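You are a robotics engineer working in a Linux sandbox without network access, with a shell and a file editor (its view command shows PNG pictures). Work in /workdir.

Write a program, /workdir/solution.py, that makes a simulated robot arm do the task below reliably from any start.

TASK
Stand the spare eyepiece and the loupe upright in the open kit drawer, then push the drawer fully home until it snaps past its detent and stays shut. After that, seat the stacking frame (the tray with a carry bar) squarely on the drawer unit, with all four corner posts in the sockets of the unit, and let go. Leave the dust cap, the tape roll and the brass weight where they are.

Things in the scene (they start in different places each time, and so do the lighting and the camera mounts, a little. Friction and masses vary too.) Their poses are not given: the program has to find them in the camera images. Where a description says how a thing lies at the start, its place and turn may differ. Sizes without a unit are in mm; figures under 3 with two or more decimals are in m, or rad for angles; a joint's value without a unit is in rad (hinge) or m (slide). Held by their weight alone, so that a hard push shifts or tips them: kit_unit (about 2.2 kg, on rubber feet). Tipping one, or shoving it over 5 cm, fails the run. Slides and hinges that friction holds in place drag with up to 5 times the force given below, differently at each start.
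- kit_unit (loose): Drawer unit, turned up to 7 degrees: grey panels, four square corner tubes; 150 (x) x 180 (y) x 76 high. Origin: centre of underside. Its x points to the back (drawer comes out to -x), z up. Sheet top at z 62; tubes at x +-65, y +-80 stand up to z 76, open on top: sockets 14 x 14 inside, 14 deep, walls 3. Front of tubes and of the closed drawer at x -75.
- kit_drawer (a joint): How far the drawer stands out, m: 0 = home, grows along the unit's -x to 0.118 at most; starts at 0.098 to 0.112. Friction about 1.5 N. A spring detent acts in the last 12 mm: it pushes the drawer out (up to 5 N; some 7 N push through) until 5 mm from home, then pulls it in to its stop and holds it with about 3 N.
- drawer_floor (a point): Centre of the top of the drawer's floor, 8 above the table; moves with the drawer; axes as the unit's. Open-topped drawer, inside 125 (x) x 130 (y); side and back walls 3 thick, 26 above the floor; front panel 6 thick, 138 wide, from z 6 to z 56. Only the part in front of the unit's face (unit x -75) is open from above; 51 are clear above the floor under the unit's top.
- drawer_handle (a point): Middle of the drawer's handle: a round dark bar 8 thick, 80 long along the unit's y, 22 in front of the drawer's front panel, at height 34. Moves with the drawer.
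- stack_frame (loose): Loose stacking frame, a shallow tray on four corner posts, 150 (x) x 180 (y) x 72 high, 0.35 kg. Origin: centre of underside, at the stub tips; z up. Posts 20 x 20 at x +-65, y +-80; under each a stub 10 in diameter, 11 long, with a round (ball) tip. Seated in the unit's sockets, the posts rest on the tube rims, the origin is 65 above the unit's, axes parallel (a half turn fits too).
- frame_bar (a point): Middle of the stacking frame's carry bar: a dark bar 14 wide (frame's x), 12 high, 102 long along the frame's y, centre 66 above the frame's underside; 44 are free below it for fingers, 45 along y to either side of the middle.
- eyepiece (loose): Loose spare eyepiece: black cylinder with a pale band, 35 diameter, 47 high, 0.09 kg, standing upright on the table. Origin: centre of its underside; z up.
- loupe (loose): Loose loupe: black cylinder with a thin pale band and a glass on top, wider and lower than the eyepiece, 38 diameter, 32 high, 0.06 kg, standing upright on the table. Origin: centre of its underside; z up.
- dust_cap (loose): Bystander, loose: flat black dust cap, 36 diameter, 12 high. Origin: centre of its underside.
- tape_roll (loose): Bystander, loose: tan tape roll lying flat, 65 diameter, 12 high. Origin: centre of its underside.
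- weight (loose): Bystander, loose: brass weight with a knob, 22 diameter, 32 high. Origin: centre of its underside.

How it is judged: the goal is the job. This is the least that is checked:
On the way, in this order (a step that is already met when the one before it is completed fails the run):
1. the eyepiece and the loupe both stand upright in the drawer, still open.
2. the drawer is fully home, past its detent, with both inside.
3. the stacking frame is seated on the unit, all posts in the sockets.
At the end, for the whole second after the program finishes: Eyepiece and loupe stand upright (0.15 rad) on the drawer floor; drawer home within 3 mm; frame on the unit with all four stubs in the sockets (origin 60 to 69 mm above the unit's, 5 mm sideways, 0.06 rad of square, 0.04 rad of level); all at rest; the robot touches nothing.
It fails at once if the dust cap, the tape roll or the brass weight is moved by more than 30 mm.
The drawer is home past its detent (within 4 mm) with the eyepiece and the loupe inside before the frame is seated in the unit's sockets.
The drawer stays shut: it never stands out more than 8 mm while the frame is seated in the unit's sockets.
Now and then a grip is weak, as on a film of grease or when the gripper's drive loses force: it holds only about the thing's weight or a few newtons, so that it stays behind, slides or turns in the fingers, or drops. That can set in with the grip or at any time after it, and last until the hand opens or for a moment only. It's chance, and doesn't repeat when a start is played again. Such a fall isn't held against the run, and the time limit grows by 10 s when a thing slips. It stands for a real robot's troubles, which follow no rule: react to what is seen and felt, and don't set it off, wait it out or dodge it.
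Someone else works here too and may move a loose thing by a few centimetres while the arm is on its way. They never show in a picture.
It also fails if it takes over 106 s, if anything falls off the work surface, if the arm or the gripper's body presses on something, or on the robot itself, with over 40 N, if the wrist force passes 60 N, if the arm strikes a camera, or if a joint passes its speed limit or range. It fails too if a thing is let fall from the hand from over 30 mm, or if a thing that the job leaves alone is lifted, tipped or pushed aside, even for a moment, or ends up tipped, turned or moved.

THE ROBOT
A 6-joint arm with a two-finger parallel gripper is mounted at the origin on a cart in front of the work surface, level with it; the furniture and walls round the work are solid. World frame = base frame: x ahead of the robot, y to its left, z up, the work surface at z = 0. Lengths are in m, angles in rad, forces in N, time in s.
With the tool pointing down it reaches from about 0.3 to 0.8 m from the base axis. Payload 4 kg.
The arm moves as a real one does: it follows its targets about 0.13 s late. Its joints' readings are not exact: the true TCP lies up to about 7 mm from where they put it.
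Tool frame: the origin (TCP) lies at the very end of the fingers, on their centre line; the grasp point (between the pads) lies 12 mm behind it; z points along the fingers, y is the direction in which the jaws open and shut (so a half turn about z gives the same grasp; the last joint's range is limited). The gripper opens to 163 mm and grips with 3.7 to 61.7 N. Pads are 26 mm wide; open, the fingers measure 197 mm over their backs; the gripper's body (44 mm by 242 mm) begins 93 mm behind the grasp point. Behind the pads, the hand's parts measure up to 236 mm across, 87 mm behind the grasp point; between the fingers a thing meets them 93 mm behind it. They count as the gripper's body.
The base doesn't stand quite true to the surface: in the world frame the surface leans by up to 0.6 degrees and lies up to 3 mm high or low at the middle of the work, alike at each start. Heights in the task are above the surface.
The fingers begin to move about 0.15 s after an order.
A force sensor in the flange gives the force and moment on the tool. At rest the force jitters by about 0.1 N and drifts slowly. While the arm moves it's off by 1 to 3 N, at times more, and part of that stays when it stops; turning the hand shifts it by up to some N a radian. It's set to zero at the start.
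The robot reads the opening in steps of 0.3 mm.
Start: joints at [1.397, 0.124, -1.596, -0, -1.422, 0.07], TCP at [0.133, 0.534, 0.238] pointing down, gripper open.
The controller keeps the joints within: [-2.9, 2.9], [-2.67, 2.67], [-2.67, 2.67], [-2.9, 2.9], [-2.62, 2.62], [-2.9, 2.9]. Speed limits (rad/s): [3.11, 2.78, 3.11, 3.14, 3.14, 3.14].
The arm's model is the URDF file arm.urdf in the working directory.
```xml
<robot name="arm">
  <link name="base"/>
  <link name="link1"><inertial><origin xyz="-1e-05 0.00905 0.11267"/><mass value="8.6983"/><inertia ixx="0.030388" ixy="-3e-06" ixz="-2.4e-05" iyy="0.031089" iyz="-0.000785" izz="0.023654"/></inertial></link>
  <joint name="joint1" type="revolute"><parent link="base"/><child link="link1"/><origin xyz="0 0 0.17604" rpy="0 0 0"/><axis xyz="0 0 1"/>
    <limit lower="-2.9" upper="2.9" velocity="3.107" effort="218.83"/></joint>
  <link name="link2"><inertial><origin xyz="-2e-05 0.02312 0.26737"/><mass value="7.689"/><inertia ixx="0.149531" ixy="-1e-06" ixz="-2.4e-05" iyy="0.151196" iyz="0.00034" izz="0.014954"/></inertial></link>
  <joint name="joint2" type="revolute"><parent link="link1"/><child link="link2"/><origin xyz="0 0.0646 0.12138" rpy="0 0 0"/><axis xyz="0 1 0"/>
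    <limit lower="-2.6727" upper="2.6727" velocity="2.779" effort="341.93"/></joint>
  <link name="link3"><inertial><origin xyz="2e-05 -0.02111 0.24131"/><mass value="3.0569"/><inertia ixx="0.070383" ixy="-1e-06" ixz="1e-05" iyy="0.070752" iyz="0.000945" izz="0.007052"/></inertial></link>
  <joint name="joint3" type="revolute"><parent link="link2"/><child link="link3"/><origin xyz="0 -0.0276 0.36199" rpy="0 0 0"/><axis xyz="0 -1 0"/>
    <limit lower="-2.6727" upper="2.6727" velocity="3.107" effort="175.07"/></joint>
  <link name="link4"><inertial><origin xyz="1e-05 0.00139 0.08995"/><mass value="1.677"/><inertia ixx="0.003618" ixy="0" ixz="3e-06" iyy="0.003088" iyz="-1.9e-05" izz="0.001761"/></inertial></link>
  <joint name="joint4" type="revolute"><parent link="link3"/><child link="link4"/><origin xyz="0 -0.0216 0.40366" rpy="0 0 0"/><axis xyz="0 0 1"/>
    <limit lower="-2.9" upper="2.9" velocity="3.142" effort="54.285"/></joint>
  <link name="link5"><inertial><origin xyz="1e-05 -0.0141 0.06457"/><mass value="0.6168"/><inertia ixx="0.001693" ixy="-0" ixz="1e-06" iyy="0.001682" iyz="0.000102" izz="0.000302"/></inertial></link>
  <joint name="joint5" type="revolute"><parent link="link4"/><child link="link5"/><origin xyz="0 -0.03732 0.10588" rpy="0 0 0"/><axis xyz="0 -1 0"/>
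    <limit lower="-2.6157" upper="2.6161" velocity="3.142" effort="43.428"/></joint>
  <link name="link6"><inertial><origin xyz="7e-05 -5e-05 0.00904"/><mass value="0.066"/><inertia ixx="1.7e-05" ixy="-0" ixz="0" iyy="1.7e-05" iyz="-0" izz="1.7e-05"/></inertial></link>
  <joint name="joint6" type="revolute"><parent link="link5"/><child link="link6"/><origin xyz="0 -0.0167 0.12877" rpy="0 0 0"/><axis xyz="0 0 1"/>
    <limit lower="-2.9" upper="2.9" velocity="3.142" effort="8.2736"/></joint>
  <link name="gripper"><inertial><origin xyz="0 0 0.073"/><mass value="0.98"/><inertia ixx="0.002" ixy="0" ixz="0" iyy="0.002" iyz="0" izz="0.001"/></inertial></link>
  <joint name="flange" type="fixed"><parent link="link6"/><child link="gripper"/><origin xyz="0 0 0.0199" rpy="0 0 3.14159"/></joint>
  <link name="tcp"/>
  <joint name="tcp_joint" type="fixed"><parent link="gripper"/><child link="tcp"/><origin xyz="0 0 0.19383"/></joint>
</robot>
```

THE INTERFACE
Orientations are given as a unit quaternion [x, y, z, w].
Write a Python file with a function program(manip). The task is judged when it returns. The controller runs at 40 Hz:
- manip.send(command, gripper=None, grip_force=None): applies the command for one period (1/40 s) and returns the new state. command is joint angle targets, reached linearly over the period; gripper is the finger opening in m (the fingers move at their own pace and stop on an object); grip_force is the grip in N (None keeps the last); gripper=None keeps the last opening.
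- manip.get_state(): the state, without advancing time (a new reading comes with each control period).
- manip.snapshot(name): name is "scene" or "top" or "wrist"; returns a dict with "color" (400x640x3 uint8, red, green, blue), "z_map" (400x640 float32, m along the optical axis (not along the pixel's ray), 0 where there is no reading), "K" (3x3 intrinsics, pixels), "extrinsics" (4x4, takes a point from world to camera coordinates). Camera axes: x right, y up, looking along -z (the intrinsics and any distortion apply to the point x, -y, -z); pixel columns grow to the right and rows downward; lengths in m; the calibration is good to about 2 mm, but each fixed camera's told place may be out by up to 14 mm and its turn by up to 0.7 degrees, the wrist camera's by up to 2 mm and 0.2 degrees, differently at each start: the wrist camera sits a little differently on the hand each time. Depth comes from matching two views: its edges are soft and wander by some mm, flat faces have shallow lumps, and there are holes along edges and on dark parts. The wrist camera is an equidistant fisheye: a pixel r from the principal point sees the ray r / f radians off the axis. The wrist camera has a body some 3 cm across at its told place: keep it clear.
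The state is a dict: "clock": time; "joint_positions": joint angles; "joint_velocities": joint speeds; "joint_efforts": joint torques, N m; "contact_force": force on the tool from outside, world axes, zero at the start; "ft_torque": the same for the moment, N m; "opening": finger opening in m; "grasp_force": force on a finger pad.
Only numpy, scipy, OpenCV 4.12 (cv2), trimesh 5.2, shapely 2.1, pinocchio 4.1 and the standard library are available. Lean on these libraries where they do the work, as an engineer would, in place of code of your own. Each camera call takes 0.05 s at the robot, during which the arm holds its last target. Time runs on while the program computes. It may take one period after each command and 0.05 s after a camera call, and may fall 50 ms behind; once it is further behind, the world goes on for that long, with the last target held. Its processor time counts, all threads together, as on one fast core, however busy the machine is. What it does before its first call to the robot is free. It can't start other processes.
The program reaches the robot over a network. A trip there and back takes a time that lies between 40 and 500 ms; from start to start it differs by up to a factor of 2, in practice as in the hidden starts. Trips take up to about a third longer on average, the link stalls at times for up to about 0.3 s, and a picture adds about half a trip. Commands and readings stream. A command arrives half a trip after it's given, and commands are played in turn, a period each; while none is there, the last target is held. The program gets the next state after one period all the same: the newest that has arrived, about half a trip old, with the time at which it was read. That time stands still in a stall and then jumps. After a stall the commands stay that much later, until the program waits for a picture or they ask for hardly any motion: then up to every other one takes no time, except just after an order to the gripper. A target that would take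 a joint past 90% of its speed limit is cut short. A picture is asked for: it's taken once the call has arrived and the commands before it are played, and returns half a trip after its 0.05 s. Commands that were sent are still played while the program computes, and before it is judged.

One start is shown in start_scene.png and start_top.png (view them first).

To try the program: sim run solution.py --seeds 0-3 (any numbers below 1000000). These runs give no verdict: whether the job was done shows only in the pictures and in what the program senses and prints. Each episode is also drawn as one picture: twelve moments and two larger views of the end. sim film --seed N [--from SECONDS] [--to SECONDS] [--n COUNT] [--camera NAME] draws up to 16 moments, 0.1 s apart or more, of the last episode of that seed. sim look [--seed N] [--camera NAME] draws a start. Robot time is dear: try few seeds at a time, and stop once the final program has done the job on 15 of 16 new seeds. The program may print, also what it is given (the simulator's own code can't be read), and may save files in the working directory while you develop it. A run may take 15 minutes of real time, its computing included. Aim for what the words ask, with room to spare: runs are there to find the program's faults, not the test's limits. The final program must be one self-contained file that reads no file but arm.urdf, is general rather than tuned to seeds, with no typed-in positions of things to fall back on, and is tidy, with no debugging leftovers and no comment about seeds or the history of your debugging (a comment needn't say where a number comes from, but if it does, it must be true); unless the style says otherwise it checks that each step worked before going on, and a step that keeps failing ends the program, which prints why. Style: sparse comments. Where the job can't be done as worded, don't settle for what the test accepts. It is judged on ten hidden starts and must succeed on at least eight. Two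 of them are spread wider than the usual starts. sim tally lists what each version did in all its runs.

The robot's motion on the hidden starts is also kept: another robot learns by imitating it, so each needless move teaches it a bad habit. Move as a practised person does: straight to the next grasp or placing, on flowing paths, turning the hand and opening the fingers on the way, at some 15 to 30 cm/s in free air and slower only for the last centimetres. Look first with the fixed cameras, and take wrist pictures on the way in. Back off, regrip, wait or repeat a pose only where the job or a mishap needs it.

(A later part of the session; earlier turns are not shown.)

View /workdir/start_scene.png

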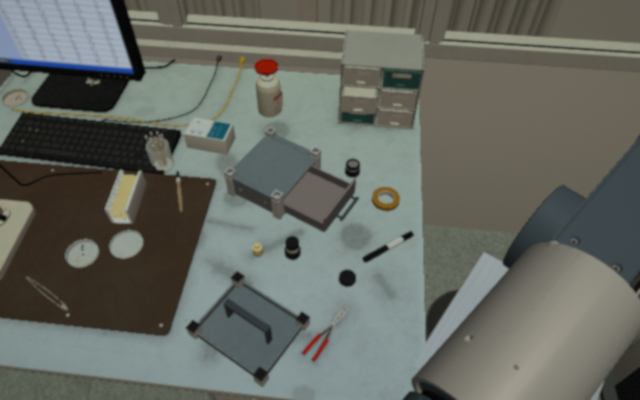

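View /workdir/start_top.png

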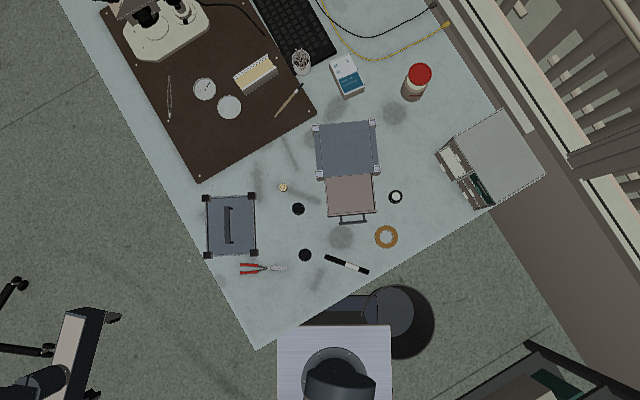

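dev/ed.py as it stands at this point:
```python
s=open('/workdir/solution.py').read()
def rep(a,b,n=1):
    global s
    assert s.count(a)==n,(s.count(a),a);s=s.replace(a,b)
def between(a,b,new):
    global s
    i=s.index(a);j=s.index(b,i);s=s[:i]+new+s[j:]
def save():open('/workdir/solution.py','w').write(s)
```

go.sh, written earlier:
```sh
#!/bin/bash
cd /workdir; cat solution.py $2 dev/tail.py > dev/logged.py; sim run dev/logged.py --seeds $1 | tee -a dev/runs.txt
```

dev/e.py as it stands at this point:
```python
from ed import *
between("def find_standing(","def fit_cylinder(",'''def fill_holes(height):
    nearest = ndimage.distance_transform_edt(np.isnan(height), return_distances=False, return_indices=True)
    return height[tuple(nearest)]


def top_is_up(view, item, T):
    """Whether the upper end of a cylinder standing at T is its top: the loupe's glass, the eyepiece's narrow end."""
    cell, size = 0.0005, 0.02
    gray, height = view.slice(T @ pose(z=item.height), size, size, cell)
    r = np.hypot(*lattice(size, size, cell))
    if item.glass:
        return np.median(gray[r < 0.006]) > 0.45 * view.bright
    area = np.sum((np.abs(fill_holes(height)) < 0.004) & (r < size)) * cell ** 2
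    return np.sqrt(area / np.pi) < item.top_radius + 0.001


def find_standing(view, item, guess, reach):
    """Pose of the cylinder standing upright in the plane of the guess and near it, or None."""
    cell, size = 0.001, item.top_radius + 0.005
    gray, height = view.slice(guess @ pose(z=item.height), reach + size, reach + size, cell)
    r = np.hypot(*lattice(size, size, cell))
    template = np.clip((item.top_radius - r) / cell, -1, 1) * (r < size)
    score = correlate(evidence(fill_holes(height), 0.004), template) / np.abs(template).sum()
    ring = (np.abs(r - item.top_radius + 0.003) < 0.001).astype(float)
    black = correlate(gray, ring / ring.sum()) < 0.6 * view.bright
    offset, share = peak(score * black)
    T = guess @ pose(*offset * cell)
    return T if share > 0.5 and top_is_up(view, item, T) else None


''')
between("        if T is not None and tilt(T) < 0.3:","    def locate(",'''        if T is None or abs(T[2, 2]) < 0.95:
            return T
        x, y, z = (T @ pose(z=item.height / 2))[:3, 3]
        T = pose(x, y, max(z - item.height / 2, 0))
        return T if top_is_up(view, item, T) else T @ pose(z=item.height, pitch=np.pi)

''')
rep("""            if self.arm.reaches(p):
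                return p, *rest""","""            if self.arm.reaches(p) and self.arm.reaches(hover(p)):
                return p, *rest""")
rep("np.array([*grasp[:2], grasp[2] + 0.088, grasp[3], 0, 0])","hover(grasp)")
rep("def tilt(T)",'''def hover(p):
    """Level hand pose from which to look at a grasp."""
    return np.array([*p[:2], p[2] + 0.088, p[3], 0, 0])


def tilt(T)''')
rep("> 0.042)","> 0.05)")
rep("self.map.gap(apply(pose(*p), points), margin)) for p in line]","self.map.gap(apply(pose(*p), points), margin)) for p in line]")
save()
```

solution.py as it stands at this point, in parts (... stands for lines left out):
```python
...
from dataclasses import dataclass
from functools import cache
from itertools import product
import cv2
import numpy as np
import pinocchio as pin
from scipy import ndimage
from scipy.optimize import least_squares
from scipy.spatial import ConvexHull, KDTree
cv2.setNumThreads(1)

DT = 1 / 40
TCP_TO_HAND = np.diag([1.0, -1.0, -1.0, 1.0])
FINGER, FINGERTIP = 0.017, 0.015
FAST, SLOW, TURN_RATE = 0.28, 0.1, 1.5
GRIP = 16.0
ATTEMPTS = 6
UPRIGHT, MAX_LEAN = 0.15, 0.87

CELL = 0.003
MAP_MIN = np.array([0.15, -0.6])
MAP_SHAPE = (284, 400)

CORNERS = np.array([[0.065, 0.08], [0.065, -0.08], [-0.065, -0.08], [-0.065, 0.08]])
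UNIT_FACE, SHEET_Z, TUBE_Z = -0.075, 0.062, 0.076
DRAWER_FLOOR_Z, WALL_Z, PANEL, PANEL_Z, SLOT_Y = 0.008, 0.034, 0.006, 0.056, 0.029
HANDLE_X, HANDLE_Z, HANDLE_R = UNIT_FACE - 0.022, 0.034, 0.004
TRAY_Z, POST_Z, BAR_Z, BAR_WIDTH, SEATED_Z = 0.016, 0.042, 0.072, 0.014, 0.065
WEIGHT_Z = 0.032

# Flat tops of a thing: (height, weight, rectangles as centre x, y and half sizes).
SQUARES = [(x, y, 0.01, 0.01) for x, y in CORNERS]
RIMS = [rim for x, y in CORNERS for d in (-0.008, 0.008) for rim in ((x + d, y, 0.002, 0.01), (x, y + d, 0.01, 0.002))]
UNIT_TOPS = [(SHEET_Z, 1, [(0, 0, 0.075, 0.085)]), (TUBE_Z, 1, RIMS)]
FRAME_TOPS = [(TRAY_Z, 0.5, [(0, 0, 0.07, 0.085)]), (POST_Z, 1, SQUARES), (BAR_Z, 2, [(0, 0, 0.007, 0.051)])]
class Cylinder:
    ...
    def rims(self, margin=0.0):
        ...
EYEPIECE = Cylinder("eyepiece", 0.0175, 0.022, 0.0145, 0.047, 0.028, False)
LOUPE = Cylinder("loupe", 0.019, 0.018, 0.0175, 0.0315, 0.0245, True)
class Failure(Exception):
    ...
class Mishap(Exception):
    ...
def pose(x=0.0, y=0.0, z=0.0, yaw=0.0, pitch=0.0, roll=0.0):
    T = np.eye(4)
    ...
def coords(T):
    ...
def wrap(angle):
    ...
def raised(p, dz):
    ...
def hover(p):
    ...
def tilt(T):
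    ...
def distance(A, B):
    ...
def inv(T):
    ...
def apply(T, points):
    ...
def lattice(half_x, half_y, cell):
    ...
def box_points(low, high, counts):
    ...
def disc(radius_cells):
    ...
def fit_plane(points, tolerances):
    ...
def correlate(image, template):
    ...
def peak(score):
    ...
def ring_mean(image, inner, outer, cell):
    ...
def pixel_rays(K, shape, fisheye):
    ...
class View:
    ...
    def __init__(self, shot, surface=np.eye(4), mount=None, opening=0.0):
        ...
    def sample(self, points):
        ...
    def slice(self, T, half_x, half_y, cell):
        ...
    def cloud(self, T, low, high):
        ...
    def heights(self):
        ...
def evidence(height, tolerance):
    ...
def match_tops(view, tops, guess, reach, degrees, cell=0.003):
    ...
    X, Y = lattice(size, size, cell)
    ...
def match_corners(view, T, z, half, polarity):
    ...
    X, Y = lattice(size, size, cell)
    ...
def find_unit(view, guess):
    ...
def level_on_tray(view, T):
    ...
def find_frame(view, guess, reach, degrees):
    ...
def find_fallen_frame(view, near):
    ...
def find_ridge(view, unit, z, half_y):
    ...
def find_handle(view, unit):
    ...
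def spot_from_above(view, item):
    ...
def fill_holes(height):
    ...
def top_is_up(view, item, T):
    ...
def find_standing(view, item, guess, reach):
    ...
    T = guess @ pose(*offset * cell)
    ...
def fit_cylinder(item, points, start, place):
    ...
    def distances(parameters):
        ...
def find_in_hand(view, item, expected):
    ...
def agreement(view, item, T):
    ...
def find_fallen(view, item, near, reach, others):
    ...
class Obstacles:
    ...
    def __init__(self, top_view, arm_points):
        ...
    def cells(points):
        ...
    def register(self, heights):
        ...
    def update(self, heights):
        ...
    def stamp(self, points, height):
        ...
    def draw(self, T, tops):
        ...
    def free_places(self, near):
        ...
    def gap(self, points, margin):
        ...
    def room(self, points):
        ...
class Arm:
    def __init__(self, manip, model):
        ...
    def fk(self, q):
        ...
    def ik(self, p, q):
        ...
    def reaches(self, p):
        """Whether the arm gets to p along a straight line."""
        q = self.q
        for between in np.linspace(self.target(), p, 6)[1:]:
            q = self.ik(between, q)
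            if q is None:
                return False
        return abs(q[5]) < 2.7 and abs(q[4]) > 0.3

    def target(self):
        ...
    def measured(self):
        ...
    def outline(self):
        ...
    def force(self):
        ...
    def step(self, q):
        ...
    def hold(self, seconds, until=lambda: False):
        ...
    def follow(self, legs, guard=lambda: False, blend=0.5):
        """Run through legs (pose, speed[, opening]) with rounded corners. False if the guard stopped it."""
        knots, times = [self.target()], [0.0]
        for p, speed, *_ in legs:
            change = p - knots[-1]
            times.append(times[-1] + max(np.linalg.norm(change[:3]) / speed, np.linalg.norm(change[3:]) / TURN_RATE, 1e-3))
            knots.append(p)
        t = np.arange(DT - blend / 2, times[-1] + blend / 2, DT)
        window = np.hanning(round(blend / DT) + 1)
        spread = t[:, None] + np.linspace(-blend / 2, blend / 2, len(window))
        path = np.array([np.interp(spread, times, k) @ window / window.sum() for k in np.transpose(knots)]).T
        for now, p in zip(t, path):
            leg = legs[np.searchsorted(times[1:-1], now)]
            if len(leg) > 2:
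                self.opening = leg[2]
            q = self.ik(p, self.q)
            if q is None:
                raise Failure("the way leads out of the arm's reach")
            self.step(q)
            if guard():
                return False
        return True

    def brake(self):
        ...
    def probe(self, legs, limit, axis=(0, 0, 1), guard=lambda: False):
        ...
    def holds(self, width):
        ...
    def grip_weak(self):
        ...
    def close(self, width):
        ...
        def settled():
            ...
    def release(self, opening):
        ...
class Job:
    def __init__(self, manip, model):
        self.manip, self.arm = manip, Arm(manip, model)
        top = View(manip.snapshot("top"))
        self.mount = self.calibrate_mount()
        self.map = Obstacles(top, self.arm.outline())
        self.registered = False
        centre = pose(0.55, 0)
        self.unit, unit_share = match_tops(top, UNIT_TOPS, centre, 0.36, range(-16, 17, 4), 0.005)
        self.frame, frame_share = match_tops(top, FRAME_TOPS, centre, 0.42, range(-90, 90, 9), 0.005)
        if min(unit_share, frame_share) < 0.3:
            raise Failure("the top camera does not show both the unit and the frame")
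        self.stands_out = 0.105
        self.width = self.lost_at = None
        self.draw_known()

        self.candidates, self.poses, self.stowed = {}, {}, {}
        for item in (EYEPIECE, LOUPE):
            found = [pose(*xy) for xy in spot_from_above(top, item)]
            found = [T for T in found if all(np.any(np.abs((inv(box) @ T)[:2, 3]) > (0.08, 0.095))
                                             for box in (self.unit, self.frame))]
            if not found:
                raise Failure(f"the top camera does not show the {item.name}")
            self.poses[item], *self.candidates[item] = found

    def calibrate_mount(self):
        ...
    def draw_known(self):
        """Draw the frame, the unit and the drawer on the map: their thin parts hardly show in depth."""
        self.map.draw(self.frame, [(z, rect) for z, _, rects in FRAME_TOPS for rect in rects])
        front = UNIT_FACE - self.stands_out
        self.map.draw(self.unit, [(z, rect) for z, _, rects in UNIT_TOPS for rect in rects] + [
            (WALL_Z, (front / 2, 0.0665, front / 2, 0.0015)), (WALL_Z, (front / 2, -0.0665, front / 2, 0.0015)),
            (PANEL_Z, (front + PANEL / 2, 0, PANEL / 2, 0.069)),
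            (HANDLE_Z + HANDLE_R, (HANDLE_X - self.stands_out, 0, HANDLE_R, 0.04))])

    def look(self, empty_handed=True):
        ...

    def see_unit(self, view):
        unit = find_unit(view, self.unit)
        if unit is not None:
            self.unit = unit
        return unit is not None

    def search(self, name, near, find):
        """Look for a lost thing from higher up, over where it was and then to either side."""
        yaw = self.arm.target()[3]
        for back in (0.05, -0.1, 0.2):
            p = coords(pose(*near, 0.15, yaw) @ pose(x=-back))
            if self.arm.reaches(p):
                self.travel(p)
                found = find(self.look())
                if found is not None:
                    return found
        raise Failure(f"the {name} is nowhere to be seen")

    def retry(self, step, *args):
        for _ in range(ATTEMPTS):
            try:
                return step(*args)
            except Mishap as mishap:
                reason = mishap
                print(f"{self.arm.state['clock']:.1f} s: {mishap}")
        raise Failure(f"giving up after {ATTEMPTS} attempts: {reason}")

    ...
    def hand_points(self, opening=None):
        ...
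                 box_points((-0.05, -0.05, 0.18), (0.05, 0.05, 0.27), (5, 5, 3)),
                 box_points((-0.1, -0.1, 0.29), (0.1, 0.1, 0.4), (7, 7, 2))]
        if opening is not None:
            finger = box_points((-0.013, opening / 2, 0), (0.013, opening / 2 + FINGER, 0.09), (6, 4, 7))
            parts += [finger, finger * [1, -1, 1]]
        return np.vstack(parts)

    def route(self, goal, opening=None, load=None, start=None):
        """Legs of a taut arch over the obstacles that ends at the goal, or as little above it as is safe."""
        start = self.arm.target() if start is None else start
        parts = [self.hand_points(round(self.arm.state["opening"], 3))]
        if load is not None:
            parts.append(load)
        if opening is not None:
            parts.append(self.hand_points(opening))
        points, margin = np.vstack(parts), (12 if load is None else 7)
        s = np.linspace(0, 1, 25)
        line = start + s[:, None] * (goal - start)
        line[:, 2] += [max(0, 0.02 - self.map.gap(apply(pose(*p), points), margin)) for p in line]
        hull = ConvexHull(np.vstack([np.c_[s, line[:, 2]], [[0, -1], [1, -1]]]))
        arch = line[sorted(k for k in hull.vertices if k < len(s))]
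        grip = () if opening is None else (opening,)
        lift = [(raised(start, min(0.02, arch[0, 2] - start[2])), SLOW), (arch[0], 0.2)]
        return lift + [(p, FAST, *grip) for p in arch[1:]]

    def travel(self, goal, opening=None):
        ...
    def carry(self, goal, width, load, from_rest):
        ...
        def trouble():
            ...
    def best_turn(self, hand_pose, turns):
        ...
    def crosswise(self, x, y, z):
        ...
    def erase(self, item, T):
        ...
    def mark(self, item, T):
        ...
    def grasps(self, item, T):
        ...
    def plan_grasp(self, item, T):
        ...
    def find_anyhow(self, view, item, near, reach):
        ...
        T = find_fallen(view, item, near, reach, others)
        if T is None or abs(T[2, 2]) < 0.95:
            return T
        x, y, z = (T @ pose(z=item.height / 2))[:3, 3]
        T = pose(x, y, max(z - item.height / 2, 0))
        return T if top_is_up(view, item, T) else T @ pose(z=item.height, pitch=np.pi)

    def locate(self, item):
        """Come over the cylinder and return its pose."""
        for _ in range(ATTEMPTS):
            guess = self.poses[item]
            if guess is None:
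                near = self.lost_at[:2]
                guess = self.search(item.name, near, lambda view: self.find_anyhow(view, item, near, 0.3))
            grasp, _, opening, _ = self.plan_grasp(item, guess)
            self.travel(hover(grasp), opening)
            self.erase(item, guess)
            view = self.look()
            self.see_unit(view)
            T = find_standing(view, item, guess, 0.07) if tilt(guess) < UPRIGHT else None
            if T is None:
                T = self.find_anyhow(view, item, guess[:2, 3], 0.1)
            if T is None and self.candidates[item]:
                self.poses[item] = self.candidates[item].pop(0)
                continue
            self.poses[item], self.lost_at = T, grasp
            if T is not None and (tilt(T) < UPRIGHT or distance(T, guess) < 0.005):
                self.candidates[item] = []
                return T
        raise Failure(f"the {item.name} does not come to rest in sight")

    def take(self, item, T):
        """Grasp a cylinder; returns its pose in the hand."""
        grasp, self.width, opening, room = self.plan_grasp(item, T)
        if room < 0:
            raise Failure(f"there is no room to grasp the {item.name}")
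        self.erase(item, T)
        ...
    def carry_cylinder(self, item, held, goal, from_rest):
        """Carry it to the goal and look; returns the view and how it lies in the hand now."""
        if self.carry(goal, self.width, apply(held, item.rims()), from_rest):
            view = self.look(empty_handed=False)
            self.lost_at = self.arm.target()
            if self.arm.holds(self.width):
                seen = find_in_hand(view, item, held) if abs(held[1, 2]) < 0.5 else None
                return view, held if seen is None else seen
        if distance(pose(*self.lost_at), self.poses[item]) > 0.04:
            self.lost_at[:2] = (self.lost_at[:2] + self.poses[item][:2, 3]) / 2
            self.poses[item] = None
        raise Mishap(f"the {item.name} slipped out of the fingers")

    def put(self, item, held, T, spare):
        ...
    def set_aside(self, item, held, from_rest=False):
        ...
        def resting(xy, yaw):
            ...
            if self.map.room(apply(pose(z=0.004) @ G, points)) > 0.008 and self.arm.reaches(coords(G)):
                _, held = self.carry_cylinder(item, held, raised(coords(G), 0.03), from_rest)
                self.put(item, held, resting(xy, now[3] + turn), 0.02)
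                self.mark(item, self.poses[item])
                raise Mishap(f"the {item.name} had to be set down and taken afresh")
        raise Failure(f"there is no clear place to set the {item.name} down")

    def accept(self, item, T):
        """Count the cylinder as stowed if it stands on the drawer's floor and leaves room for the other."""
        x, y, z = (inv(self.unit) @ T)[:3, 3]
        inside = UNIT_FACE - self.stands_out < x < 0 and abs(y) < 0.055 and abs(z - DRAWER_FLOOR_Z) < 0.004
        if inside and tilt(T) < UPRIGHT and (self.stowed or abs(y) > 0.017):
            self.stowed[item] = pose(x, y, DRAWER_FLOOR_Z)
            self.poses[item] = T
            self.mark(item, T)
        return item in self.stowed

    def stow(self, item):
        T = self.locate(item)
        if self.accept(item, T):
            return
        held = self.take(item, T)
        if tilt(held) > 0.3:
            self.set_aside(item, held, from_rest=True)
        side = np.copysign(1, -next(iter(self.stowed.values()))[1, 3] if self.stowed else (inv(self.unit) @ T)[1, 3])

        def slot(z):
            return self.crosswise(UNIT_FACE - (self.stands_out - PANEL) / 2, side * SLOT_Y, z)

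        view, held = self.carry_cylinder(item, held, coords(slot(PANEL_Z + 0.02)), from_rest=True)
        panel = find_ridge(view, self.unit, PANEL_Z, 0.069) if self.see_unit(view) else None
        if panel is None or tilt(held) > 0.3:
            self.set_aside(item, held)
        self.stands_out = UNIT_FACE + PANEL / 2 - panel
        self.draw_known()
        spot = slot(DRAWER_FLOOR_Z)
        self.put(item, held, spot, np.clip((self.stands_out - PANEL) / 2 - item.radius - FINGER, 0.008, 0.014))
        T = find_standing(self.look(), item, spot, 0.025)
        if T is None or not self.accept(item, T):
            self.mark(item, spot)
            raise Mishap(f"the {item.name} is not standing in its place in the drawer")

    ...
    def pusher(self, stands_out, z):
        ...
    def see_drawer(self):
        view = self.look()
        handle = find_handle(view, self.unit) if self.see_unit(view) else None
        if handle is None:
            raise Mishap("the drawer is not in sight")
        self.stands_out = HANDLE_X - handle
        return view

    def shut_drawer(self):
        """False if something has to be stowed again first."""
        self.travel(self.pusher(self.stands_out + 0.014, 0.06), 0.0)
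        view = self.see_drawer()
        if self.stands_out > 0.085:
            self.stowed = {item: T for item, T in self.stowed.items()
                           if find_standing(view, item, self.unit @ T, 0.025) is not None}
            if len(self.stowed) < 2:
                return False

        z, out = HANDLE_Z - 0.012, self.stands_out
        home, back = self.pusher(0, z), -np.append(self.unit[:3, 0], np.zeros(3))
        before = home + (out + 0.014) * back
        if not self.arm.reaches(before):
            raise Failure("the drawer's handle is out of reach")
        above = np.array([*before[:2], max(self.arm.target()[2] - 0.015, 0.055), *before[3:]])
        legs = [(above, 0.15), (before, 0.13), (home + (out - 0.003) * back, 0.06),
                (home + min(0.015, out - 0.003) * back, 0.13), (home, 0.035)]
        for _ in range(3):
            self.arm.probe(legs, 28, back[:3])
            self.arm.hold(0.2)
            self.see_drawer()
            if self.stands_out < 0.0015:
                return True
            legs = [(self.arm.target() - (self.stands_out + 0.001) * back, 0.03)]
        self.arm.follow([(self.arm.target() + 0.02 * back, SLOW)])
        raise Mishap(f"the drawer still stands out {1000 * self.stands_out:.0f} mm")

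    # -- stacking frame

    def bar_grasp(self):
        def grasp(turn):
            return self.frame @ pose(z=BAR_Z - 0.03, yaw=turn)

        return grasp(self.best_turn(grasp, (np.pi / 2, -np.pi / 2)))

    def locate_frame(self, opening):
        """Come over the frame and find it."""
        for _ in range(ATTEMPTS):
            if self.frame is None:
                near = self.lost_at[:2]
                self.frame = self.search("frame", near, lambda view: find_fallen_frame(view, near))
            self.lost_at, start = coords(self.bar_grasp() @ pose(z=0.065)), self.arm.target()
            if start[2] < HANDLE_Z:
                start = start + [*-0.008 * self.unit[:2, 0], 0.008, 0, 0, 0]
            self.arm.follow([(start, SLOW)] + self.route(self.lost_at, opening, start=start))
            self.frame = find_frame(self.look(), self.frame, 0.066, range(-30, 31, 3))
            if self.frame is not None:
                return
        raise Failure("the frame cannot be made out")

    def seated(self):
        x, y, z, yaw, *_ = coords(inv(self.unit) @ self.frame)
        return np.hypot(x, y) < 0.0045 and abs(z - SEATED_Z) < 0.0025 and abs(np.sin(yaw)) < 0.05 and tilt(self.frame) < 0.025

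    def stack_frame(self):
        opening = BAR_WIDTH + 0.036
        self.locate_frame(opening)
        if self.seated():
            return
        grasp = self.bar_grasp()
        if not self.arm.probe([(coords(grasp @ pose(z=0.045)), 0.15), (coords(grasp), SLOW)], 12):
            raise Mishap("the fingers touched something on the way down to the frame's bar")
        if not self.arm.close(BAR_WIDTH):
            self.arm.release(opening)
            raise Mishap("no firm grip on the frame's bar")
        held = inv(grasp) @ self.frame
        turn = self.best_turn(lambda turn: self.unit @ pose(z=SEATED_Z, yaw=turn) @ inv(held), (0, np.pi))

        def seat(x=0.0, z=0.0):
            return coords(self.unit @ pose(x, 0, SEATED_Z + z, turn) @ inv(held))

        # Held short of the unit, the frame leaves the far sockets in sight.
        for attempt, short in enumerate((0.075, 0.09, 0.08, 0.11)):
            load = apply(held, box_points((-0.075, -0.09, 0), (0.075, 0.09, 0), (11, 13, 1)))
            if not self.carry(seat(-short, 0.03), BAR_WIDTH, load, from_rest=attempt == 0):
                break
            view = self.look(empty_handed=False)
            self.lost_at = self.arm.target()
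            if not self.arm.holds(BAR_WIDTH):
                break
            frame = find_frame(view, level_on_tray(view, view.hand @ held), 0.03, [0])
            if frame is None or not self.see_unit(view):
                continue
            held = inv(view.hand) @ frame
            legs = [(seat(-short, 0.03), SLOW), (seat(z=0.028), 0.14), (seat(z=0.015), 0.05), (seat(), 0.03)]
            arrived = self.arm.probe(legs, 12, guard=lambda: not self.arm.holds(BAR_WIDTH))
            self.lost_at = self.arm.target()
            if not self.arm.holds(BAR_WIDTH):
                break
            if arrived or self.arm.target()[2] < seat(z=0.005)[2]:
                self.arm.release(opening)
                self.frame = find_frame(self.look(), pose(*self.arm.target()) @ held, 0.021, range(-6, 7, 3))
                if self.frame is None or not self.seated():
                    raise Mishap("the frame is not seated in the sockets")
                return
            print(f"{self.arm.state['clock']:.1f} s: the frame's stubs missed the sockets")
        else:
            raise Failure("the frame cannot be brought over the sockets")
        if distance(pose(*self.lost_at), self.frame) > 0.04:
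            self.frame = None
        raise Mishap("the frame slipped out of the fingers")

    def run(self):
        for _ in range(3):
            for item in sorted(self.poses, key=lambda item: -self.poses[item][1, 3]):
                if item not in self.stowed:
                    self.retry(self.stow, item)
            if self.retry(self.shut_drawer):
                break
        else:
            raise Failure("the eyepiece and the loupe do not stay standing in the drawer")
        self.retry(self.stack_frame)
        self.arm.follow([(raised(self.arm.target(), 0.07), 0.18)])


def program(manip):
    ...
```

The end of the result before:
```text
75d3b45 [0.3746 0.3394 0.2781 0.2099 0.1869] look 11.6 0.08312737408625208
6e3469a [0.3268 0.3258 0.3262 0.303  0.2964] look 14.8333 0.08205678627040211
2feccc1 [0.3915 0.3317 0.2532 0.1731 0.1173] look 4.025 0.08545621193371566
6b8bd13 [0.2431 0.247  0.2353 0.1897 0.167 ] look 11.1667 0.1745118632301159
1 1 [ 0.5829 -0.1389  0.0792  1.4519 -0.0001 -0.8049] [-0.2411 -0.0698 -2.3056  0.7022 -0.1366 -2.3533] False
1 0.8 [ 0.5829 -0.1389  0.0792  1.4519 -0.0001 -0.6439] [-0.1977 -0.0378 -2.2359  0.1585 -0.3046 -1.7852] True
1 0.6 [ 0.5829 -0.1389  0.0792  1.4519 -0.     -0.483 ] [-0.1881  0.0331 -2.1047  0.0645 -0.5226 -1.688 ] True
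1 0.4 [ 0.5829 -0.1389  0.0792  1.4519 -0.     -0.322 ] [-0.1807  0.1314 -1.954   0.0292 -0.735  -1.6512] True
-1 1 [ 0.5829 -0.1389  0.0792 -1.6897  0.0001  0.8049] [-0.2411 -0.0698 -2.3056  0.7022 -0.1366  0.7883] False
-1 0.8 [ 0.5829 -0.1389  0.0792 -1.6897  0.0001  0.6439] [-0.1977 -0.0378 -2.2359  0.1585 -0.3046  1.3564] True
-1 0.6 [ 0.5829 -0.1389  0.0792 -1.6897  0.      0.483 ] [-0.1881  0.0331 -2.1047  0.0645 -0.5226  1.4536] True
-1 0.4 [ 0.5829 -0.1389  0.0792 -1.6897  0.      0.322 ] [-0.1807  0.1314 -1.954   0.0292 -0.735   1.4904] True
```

```bash
cd /workdir; cat > dev/e.py <<'E'
from ed import *
rep("ATTEMPTS = 6","ATTEMPTS = 8")
rep("share > 0.5 and top_is_up","share > 0.45 and top_is_up")
rep("abs(q[4]) > 0.3","abs(q[4]) > 0.4")
rep("""            self.step(q)
            if guard():""","""            periods = int(np.max(np.abs(q - self.q) / self.model.velocityLimit) / (0.6 * DT)) + 1
            for between in np.linspace(self.q, q, periods + 1)[1:]:
                self.step(between)
            if guard():""")
rep("""        self.width = self.lost_at = None
""","""        self.width = self.lost_at = None
        self.back_off = np.zeros(6)
""")
rep("""        self.map.draw(self.frame, [(z, rect) for z, _, rects in FRAME_TOPS for rect in rects])""",
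"""        if self.frame is not None:
            self.map.draw(self.frame, [(z, rect) for z, _, rects in FRAME_TOPS for rect in rects])""")
between("    def search(self","    def retry(",'''    def search(self, find):
        """Look for a lost thing from higher up, over where it was lost and then to either side."""
        near, yaw = self.lost_at[:2], self.arm.target()[3]
        for back in (0.09, -0.08, 0.24):
            p = coords(pose(*near, 0.17, yaw) @ pose(x=-back))
            if self.arm.reaches(p):
                self.travel(p)
                found = find(self.look(), near)
                if found is not None:
                    return found
        return None

''')
rep("""    def retry(self, step, *args):""","""    def retry(self, step):""")
rep("return step(*args)","return step()")
rep("opening=None, load=None, start=None):","opening=None, load=None):")
rep("""        start = self.arm.target() if start is None else start
""","""        start, self.back_off = self.arm.target() + self.back_off, np.zeros(6)
""")
rep("lift = [(raised(start,","lift = [(start, SLOW), (raised(start,")
between("    def locate(self","    def take(",'''    def locate(self, item):
        """Come over the cylinder and return its pose."""
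        for _ in range(ATTEMPTS):
            if self.poses[item] is None:
                self.poses[item] = self.search(lambda view, near: self.find_anyhow(view, item, near, 0.3))
            if self.poses[item] is None:
                if not self.candidates[item]:
                    raise Failure(f"the {item.name} is nowhere to be seen")
                self.poses[item] = self.candidates[item].pop(0)
            grasp, _, opening, _ = self.plan_grasp(item, self.poses[item])
            self.travel(hover(grasp), opening)
            self.erase(item, self.poses[item])
            view = self.look()
            self.see_unit(view)
            guess = self.poses[item]
            T = find_standing(view, item, guess, 0.07) if tilt(guess) < UPRIGHT else None
            if T is None:
                T = self.find_anyhow(view, item, guess[:2, 3], 0.1)
            self.poses[item], self.lost_at = T, grasp
            if T is not None and (tilt(T) < UPRIGHT or distance(T, guess) < 0.005):
                self.candidates[item] = []
                return T
        raise Failure(f"the {item.name} does not come to rest in sight")

''')
rep("""            self.lost_at[:2] = (self.lost_at[:2] + self.poses[item][:2, 3]) / 2
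            self.poses[item] = None
""","""            self.poses[item] = None
        self.stowed = {other: T for other, T in self.stowed.items() if distance(pose(*self.lost_at), self.unit @ T) > 0.13}
""")
between("    def accept(self","    def stow(self",'''    def in_drawer(self, T):
        x, y, _ = (inv(self.unit) @ T)[:3, 3]
        return UNIT_FACE - self.stands_out < x < 0 and abs(y) < 0.065

    def accept(self, item, T):
        """Count the cylinder as stowed if it stands on the drawer's floor and leaves room for the other."""
        x, y, z = (inv(self.unit) @ T)[:3, 3]
        if self.in_drawer(T) and tilt(T) < UPRIGHT and abs(z - DRAWER_FLOOR_Z) < 0.004 and (self.stowed or abs(y) > 0.017):
            self.stowed[item] = pose(x, y, DRAWER_FLOOR_Z)
            self.poses[item] = T
            self.mark(item, T)
        return item in self.stowed

    def next_item(self):
        """First what is out of place in the drawer, then what was dropped, then from left to right."""
        def rank(item):
            T = self.poses[item]
            return (1, 0) if T is None else (0 if self.in_drawer(T) else 2, -T[1, 3])

        return min((item for item in self.poses if item not in self.stowed), key=rank)

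''')
between("    def shut_drawer(self","        z, out =",'''    def shut_drawer(self):
        self.travel(self.pusher(self.stands_out + 0.014, 0.06), 0.0)
        view = self.see_drawer()
        if self.stands_out > 0.085:
            self.stowed = {item: T for item, T in self.stowed.items()
                           if find_standing(view, item, self.unit @ T, 0.025) is not None}
            if len(self.stowed) < 2:
                raise Mishap("something no longer stands in the drawer")

''')
rep("""            self.arm.hold(0.2)
            self.see_drawer()
            if self.stands_out < 0.0015:
                return True
""","""            self.back_off = raised(0.008 * back, 0.008)
            self.arm.hold(0.2)
            self.see_drawer()
            if self.stands_out < 0.0015:
                return
""")
rep("""        self.arm.follow([(self.arm.target() + 0.02 * back, SLOW)])
        raise Mishap(f"the drawer still stands out {1000 * self.stands_out:.0f} mm")
""","""        raise Mishap(f"the drawer still stands out {1000 * self.stands_out:.0f} mm")

    def fill_and_shut(self):
        while len(self.stowed) < 2:
            self.stow(self.next_item())
        self.shut_drawer()
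""")
between("    def bar_grasp(self","    def seated(",'''    def bar_grasp(self):
        """Hand pose on the carry bar, leaning with the frame as far as the arm allows."""
        def grasp(turn, share):
            p = coords(self.frame @ pose(z=BAR_Z - 0.006, yaw=turn))
            return pose(*p[:4], *share * p[4:]) @ pose(z=-BAR_DEPTH)

        for share in (1, 0.8, 0.6, 0.4, 0):
            turns = [turn for turn in (np.pi / 2, -np.pi / 2) if self.arm.reaches(coords(grasp(turn, share)))
                     and self.map.room(apply(grasp(turn, share), self.hand_points())) > 0]
            if turns:
                return grasp(self.best_turn(lambda turn: grasp(turn, share), turns), share)
        raise Failure("the frame's bar is out of reach")

    def locate_frame(self, opening):
        """Come over the frame and find it."""
        for _ in range(3):
            if self.frame is None:
                self.frame = self.search(find_fallen_frame)
            if self.frame is None:
                break
            self.draw_known()
            self.lost_at = coords(self.bar_grasp() @ pose(z=0.065))
            self.travel(self.lost_at, opening)
            self.frame = find_frame(self.look(), self.frame, 0.066, range(-30, 31, 3))
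            if self.frame is not None:
                return
        raise Failure("the frame is nowhere to be seen the right way up")

''')
rep("WEIGHT_Z = 0.032","BAR_DEPTH = 0.024\nWEIGHT_Z = 0.032")
between("    def stack_frame(self","        turn = self.best_turn(lambda turn: self.unit @ pose(z=SEATED_Z",'''    def take_frame(self, opening):
        """Grasp the bar; returns the frame's pose in the hand, squared by the pads."""
        grasp = self.bar_grasp()
        if not self.arm.probe([(coords(grasp @ pose(z=0.045)), 0.15), (coords(grasp), SLOW)], 12):
            raise Mishap("the fingers touched something on the way down to the frame's bar")
        if not self.arm.close(BAR_WIDTH):
            self.arm.release(opening)
            raise Mishap("no firm grip on the frame's bar")
        side = np.sign((inv(grasp) @ self.frame)[1, 0])
        return pose(z=BAR_DEPTH + 0.006 - BAR_Z, yaw=side * np.pi / 2)

    def stack_frame(self):
        opening = BAR_WIDTH + 0.036
        self.locate_frame(opening)
        if self.seated():
            return
        held = self.take_frame(opening)
        underside = box_points((-0.075, -0.09, 0), (0.075, 0.09, 0), (11, 13, 1))
        origin, self.frame = self.frame, None
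        if tilt(origin) < UPRIGHT:
            self.map.stamp(apply(origin, 1.08 * underside), 0.015)
            self.draw_known()
''')
rep("""            load = apply(held, box_points((-0.075, -0.09, 0), (0.075, 0.09, 0), (11, 13, 1)))
            if not self.carry(seat(-short, 0.03), BAR_WIDTH, load, from_rest""","""            if not self.carry(seat(-short, 0.03), BAR_WIDTH, apply(held, underside), from_rest""")
rep("""        if distance(pose(*self.lost_at), self.frame) > 0.04:
            self.frame = None
""","""        if distance(pose(*self.lost_at), origin) < 0.04:
            self.frame = origin
""")
between("        for _ in range(3):\n            for item in sorted","        self.retry(self.stack_frame)","        self.retry(self.fill_and_shut)\n")
save()
E
python3 dev/e.py; (cat dev/drop.py; echo '_DROPS={2:0.05,4:0.12}' ) > dev/h4.py;  dev/go.sh 11 dev/h3.py;  dev/go.sh 12-13 dev/h4.py
```

```text
seed 11: ran (39.76 s, 1.09 s of it while the program computed)
  peaks (forces smoothed over 0.04 s; joint_speed as a share of its limit): {'wrist_N': 13.55, 'joint_speed': 0.45}
  printed:
    injected drop at 27.575 [ 0.562 -0.028  0.148]
    28.3 s: the frame slipped out of the fingers
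    Done: eyepiece and loupe stowed, drawer shut, frame seated.
    LOG 5b108c1
seed 11 drawn, picture: /workdir/pics/film_38_11.png
1 run
seed 12: ran (30.17 s, 0.72 s of it while the program computed)
  peaks (forces smoothed over 0.04 s; joint_speed as a share of its limit): {'wrist_N': 10.42, 'joint_speed': 0.48}
  printed:
    injected drop at 13.0167 [ 0.474 -0.112  0.087]
    Done: eyepiece and loupe stowed, drawer shut, frame seated.
    LOG 856dcd5
seed 13: ran (23.7 s, 1.41 s of it while the program computed)
  peaks (forces smoothed over 0.04 s; joint_speed as a share of its limit): {'wrist_N': 2.36, 'joint_speed': 0.57}; upsets: ['eyepiece was moved 32 mm at 6.6 s']
  printed:
    injected drop at 17.3583 [ 0.459 -0.2    0.086]
    18.2 s: the eyepiece slipped out of the fingers
    Stopped: there is no room to grasp the eyepiece
    LOG 7da50d2
seed 12 drawn, picture: /workdir/pics/film_40_12.png
seed 13 drawn, picture: /workdir/pics/film_40_13.png
2 run
```

```bash
cd /workdir; python3 dev/rep.py 5b108c1 | tail -12; python3 dev/rep.py 856dcd5 | head -14; cp pics/b.png pics/c.png; python3 dev/rep.py 7da50d2
```

View /workdir/pics/a.png

View /workdir/pics/c.png

```text
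9 21.4 find_unit  [ 0.6943 -0.1553  0.     -0.1204  0.      0.    ]
9 21.4 find_ridge  -0.09664639458060265
9 21.4 find_handle  -0.09759920050501823
10 23.9 find_frame  [ 0.4597  0.1744 -0.0001  0.4619  0.0004  0.0001]
12 29.5 find_frame  None
12 29.5 find_frame  [ 0.5501 -0.1313  0.0145 -0.1196 -0.2176  0.0007]
12 29.5 find_fallen_frame  [ 0.5501 -0.1313  0.0145 -0.1196 -0.2176  0.0007]
13 31.3 find_frame  [ 0.5501 -0.1298  0.0142 -0.1198 -0.2192  0.0002]
14 34.9 find_frame  [ 0.6216 -0.1442  0.1072 -0.122  -0.0103  0.0026]
14 34.9 find_unit  [ 0.6945 -0.1558  0.     -0.12    0.      0.    ]
15 37.4 find_frame  [ 0.6946 -0.1559  0.0656 -0.1201  0.0008 -0.0004]
path dev when z<.05: max 4.6; overall 8.7
mount [ 0.0686 -0.0173  0.1738]
2 3.4 find_unit  None
2 3.4 find_standing loupe [ 0.4969  0.1435  0.      0.     -0.      0.    ]
3 6.7 find_in_hand loupe [-0.0011  0.     -0.0083  0.     -0.0221 -0.    ]
3 6.7 find_unit  [ 0.6266 -0.0334  0.     -0.0805  0.      0.    ]
3 6.7 find_ridge  -0.1735353022813797
4 8.4 find_standing loupe [ 0.5066  0.0071  0.008   1.4903 -0.      0.    ]
5 10.2 find_unit  [ 0.6264 -0.0349  0.     -0.0842  0.      0.    ]
5 10.2 find_standing eyepiece [ 0.4507 -0.1568  0.      0.     -0.      0.    ]
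6 13.5 find_in_hand eyepiece [ 0.0001  0.     -0.0294  0.      0.0133  0.    ]
6 13.5 find_unit  [ 0.6266 -0.0339  0.     -0.0828  0.      0.    ]
6 13.5 find_ridge  -0.17353583127260208
7 14.4 find_standing eyepiece [ 0.503  -0.0506  0.008   1.488  -0.      0.    ]
8 16.2 find_unit  [ 0.6265 -0.0335  0.     -0.0828  0.      0.    ]
mount [ 0.0686 -0.0164  0.1738]
2 3.8 find_unit  None
2 3.8 find_standing loupe [ 0.6283  0.0653  0.      0.     -0.      0.    ]
3 7.3 find_in_hand loupe [-0.0013  0.     -0.0086  0.     -0.0361 -0.    ]
3 7.3 find_unit  [ 0.6645 -0.1096  0.     -0.0623  0.      0.    ]
3 7.3 find_ridge  -0.1691213846206665
4 9.0 find_standing loupe [ 0.5471 -0.0716  0.008   1.5085 -0.      0.    ]
5 11.6 find_unit  [ 0.6625 -0.1113  0.     -0.0633  0.      0.    ]
5 11.6 find_standing eyepiece None
5 11.6 find_fallen eyepiece None
6 13.2 find_fallen eyepiece [ 0.4163 -0.2319 -0.0003 -0.      0.0066 -0.0237]
7 14.7 find_unit  [ 0.6622 -0.1112  0.     -0.0633  0.      0.    ]
7 14.7 find_standing eyepiece [ 0.4174 -0.232   0.      0.     -0.      0.    ]
9 19.4 find_unit  [ 0.6626 -0.1085  0.     -0.0632  0.      0.    ]
9 19.4 find_standing loupe [ 0.5455 -0.0734  0.008   1.5085 -0.      0.    ]
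10 20.5 find_fallen eyepiece [ 0.5243 -0.1413  0.0245  2.3562  1.5151  0.6386]
11 22.1 find_unit  [ 0.6624 -0.109   0.     -0.0636  0.      0.    ]
11 22.1 find_fallen eyepiece [ 0.5244 -0.1404  0.0252  2.3562  1.5375  0.6047]
path dev when z<.05: max 4.2; overall 5.4
```

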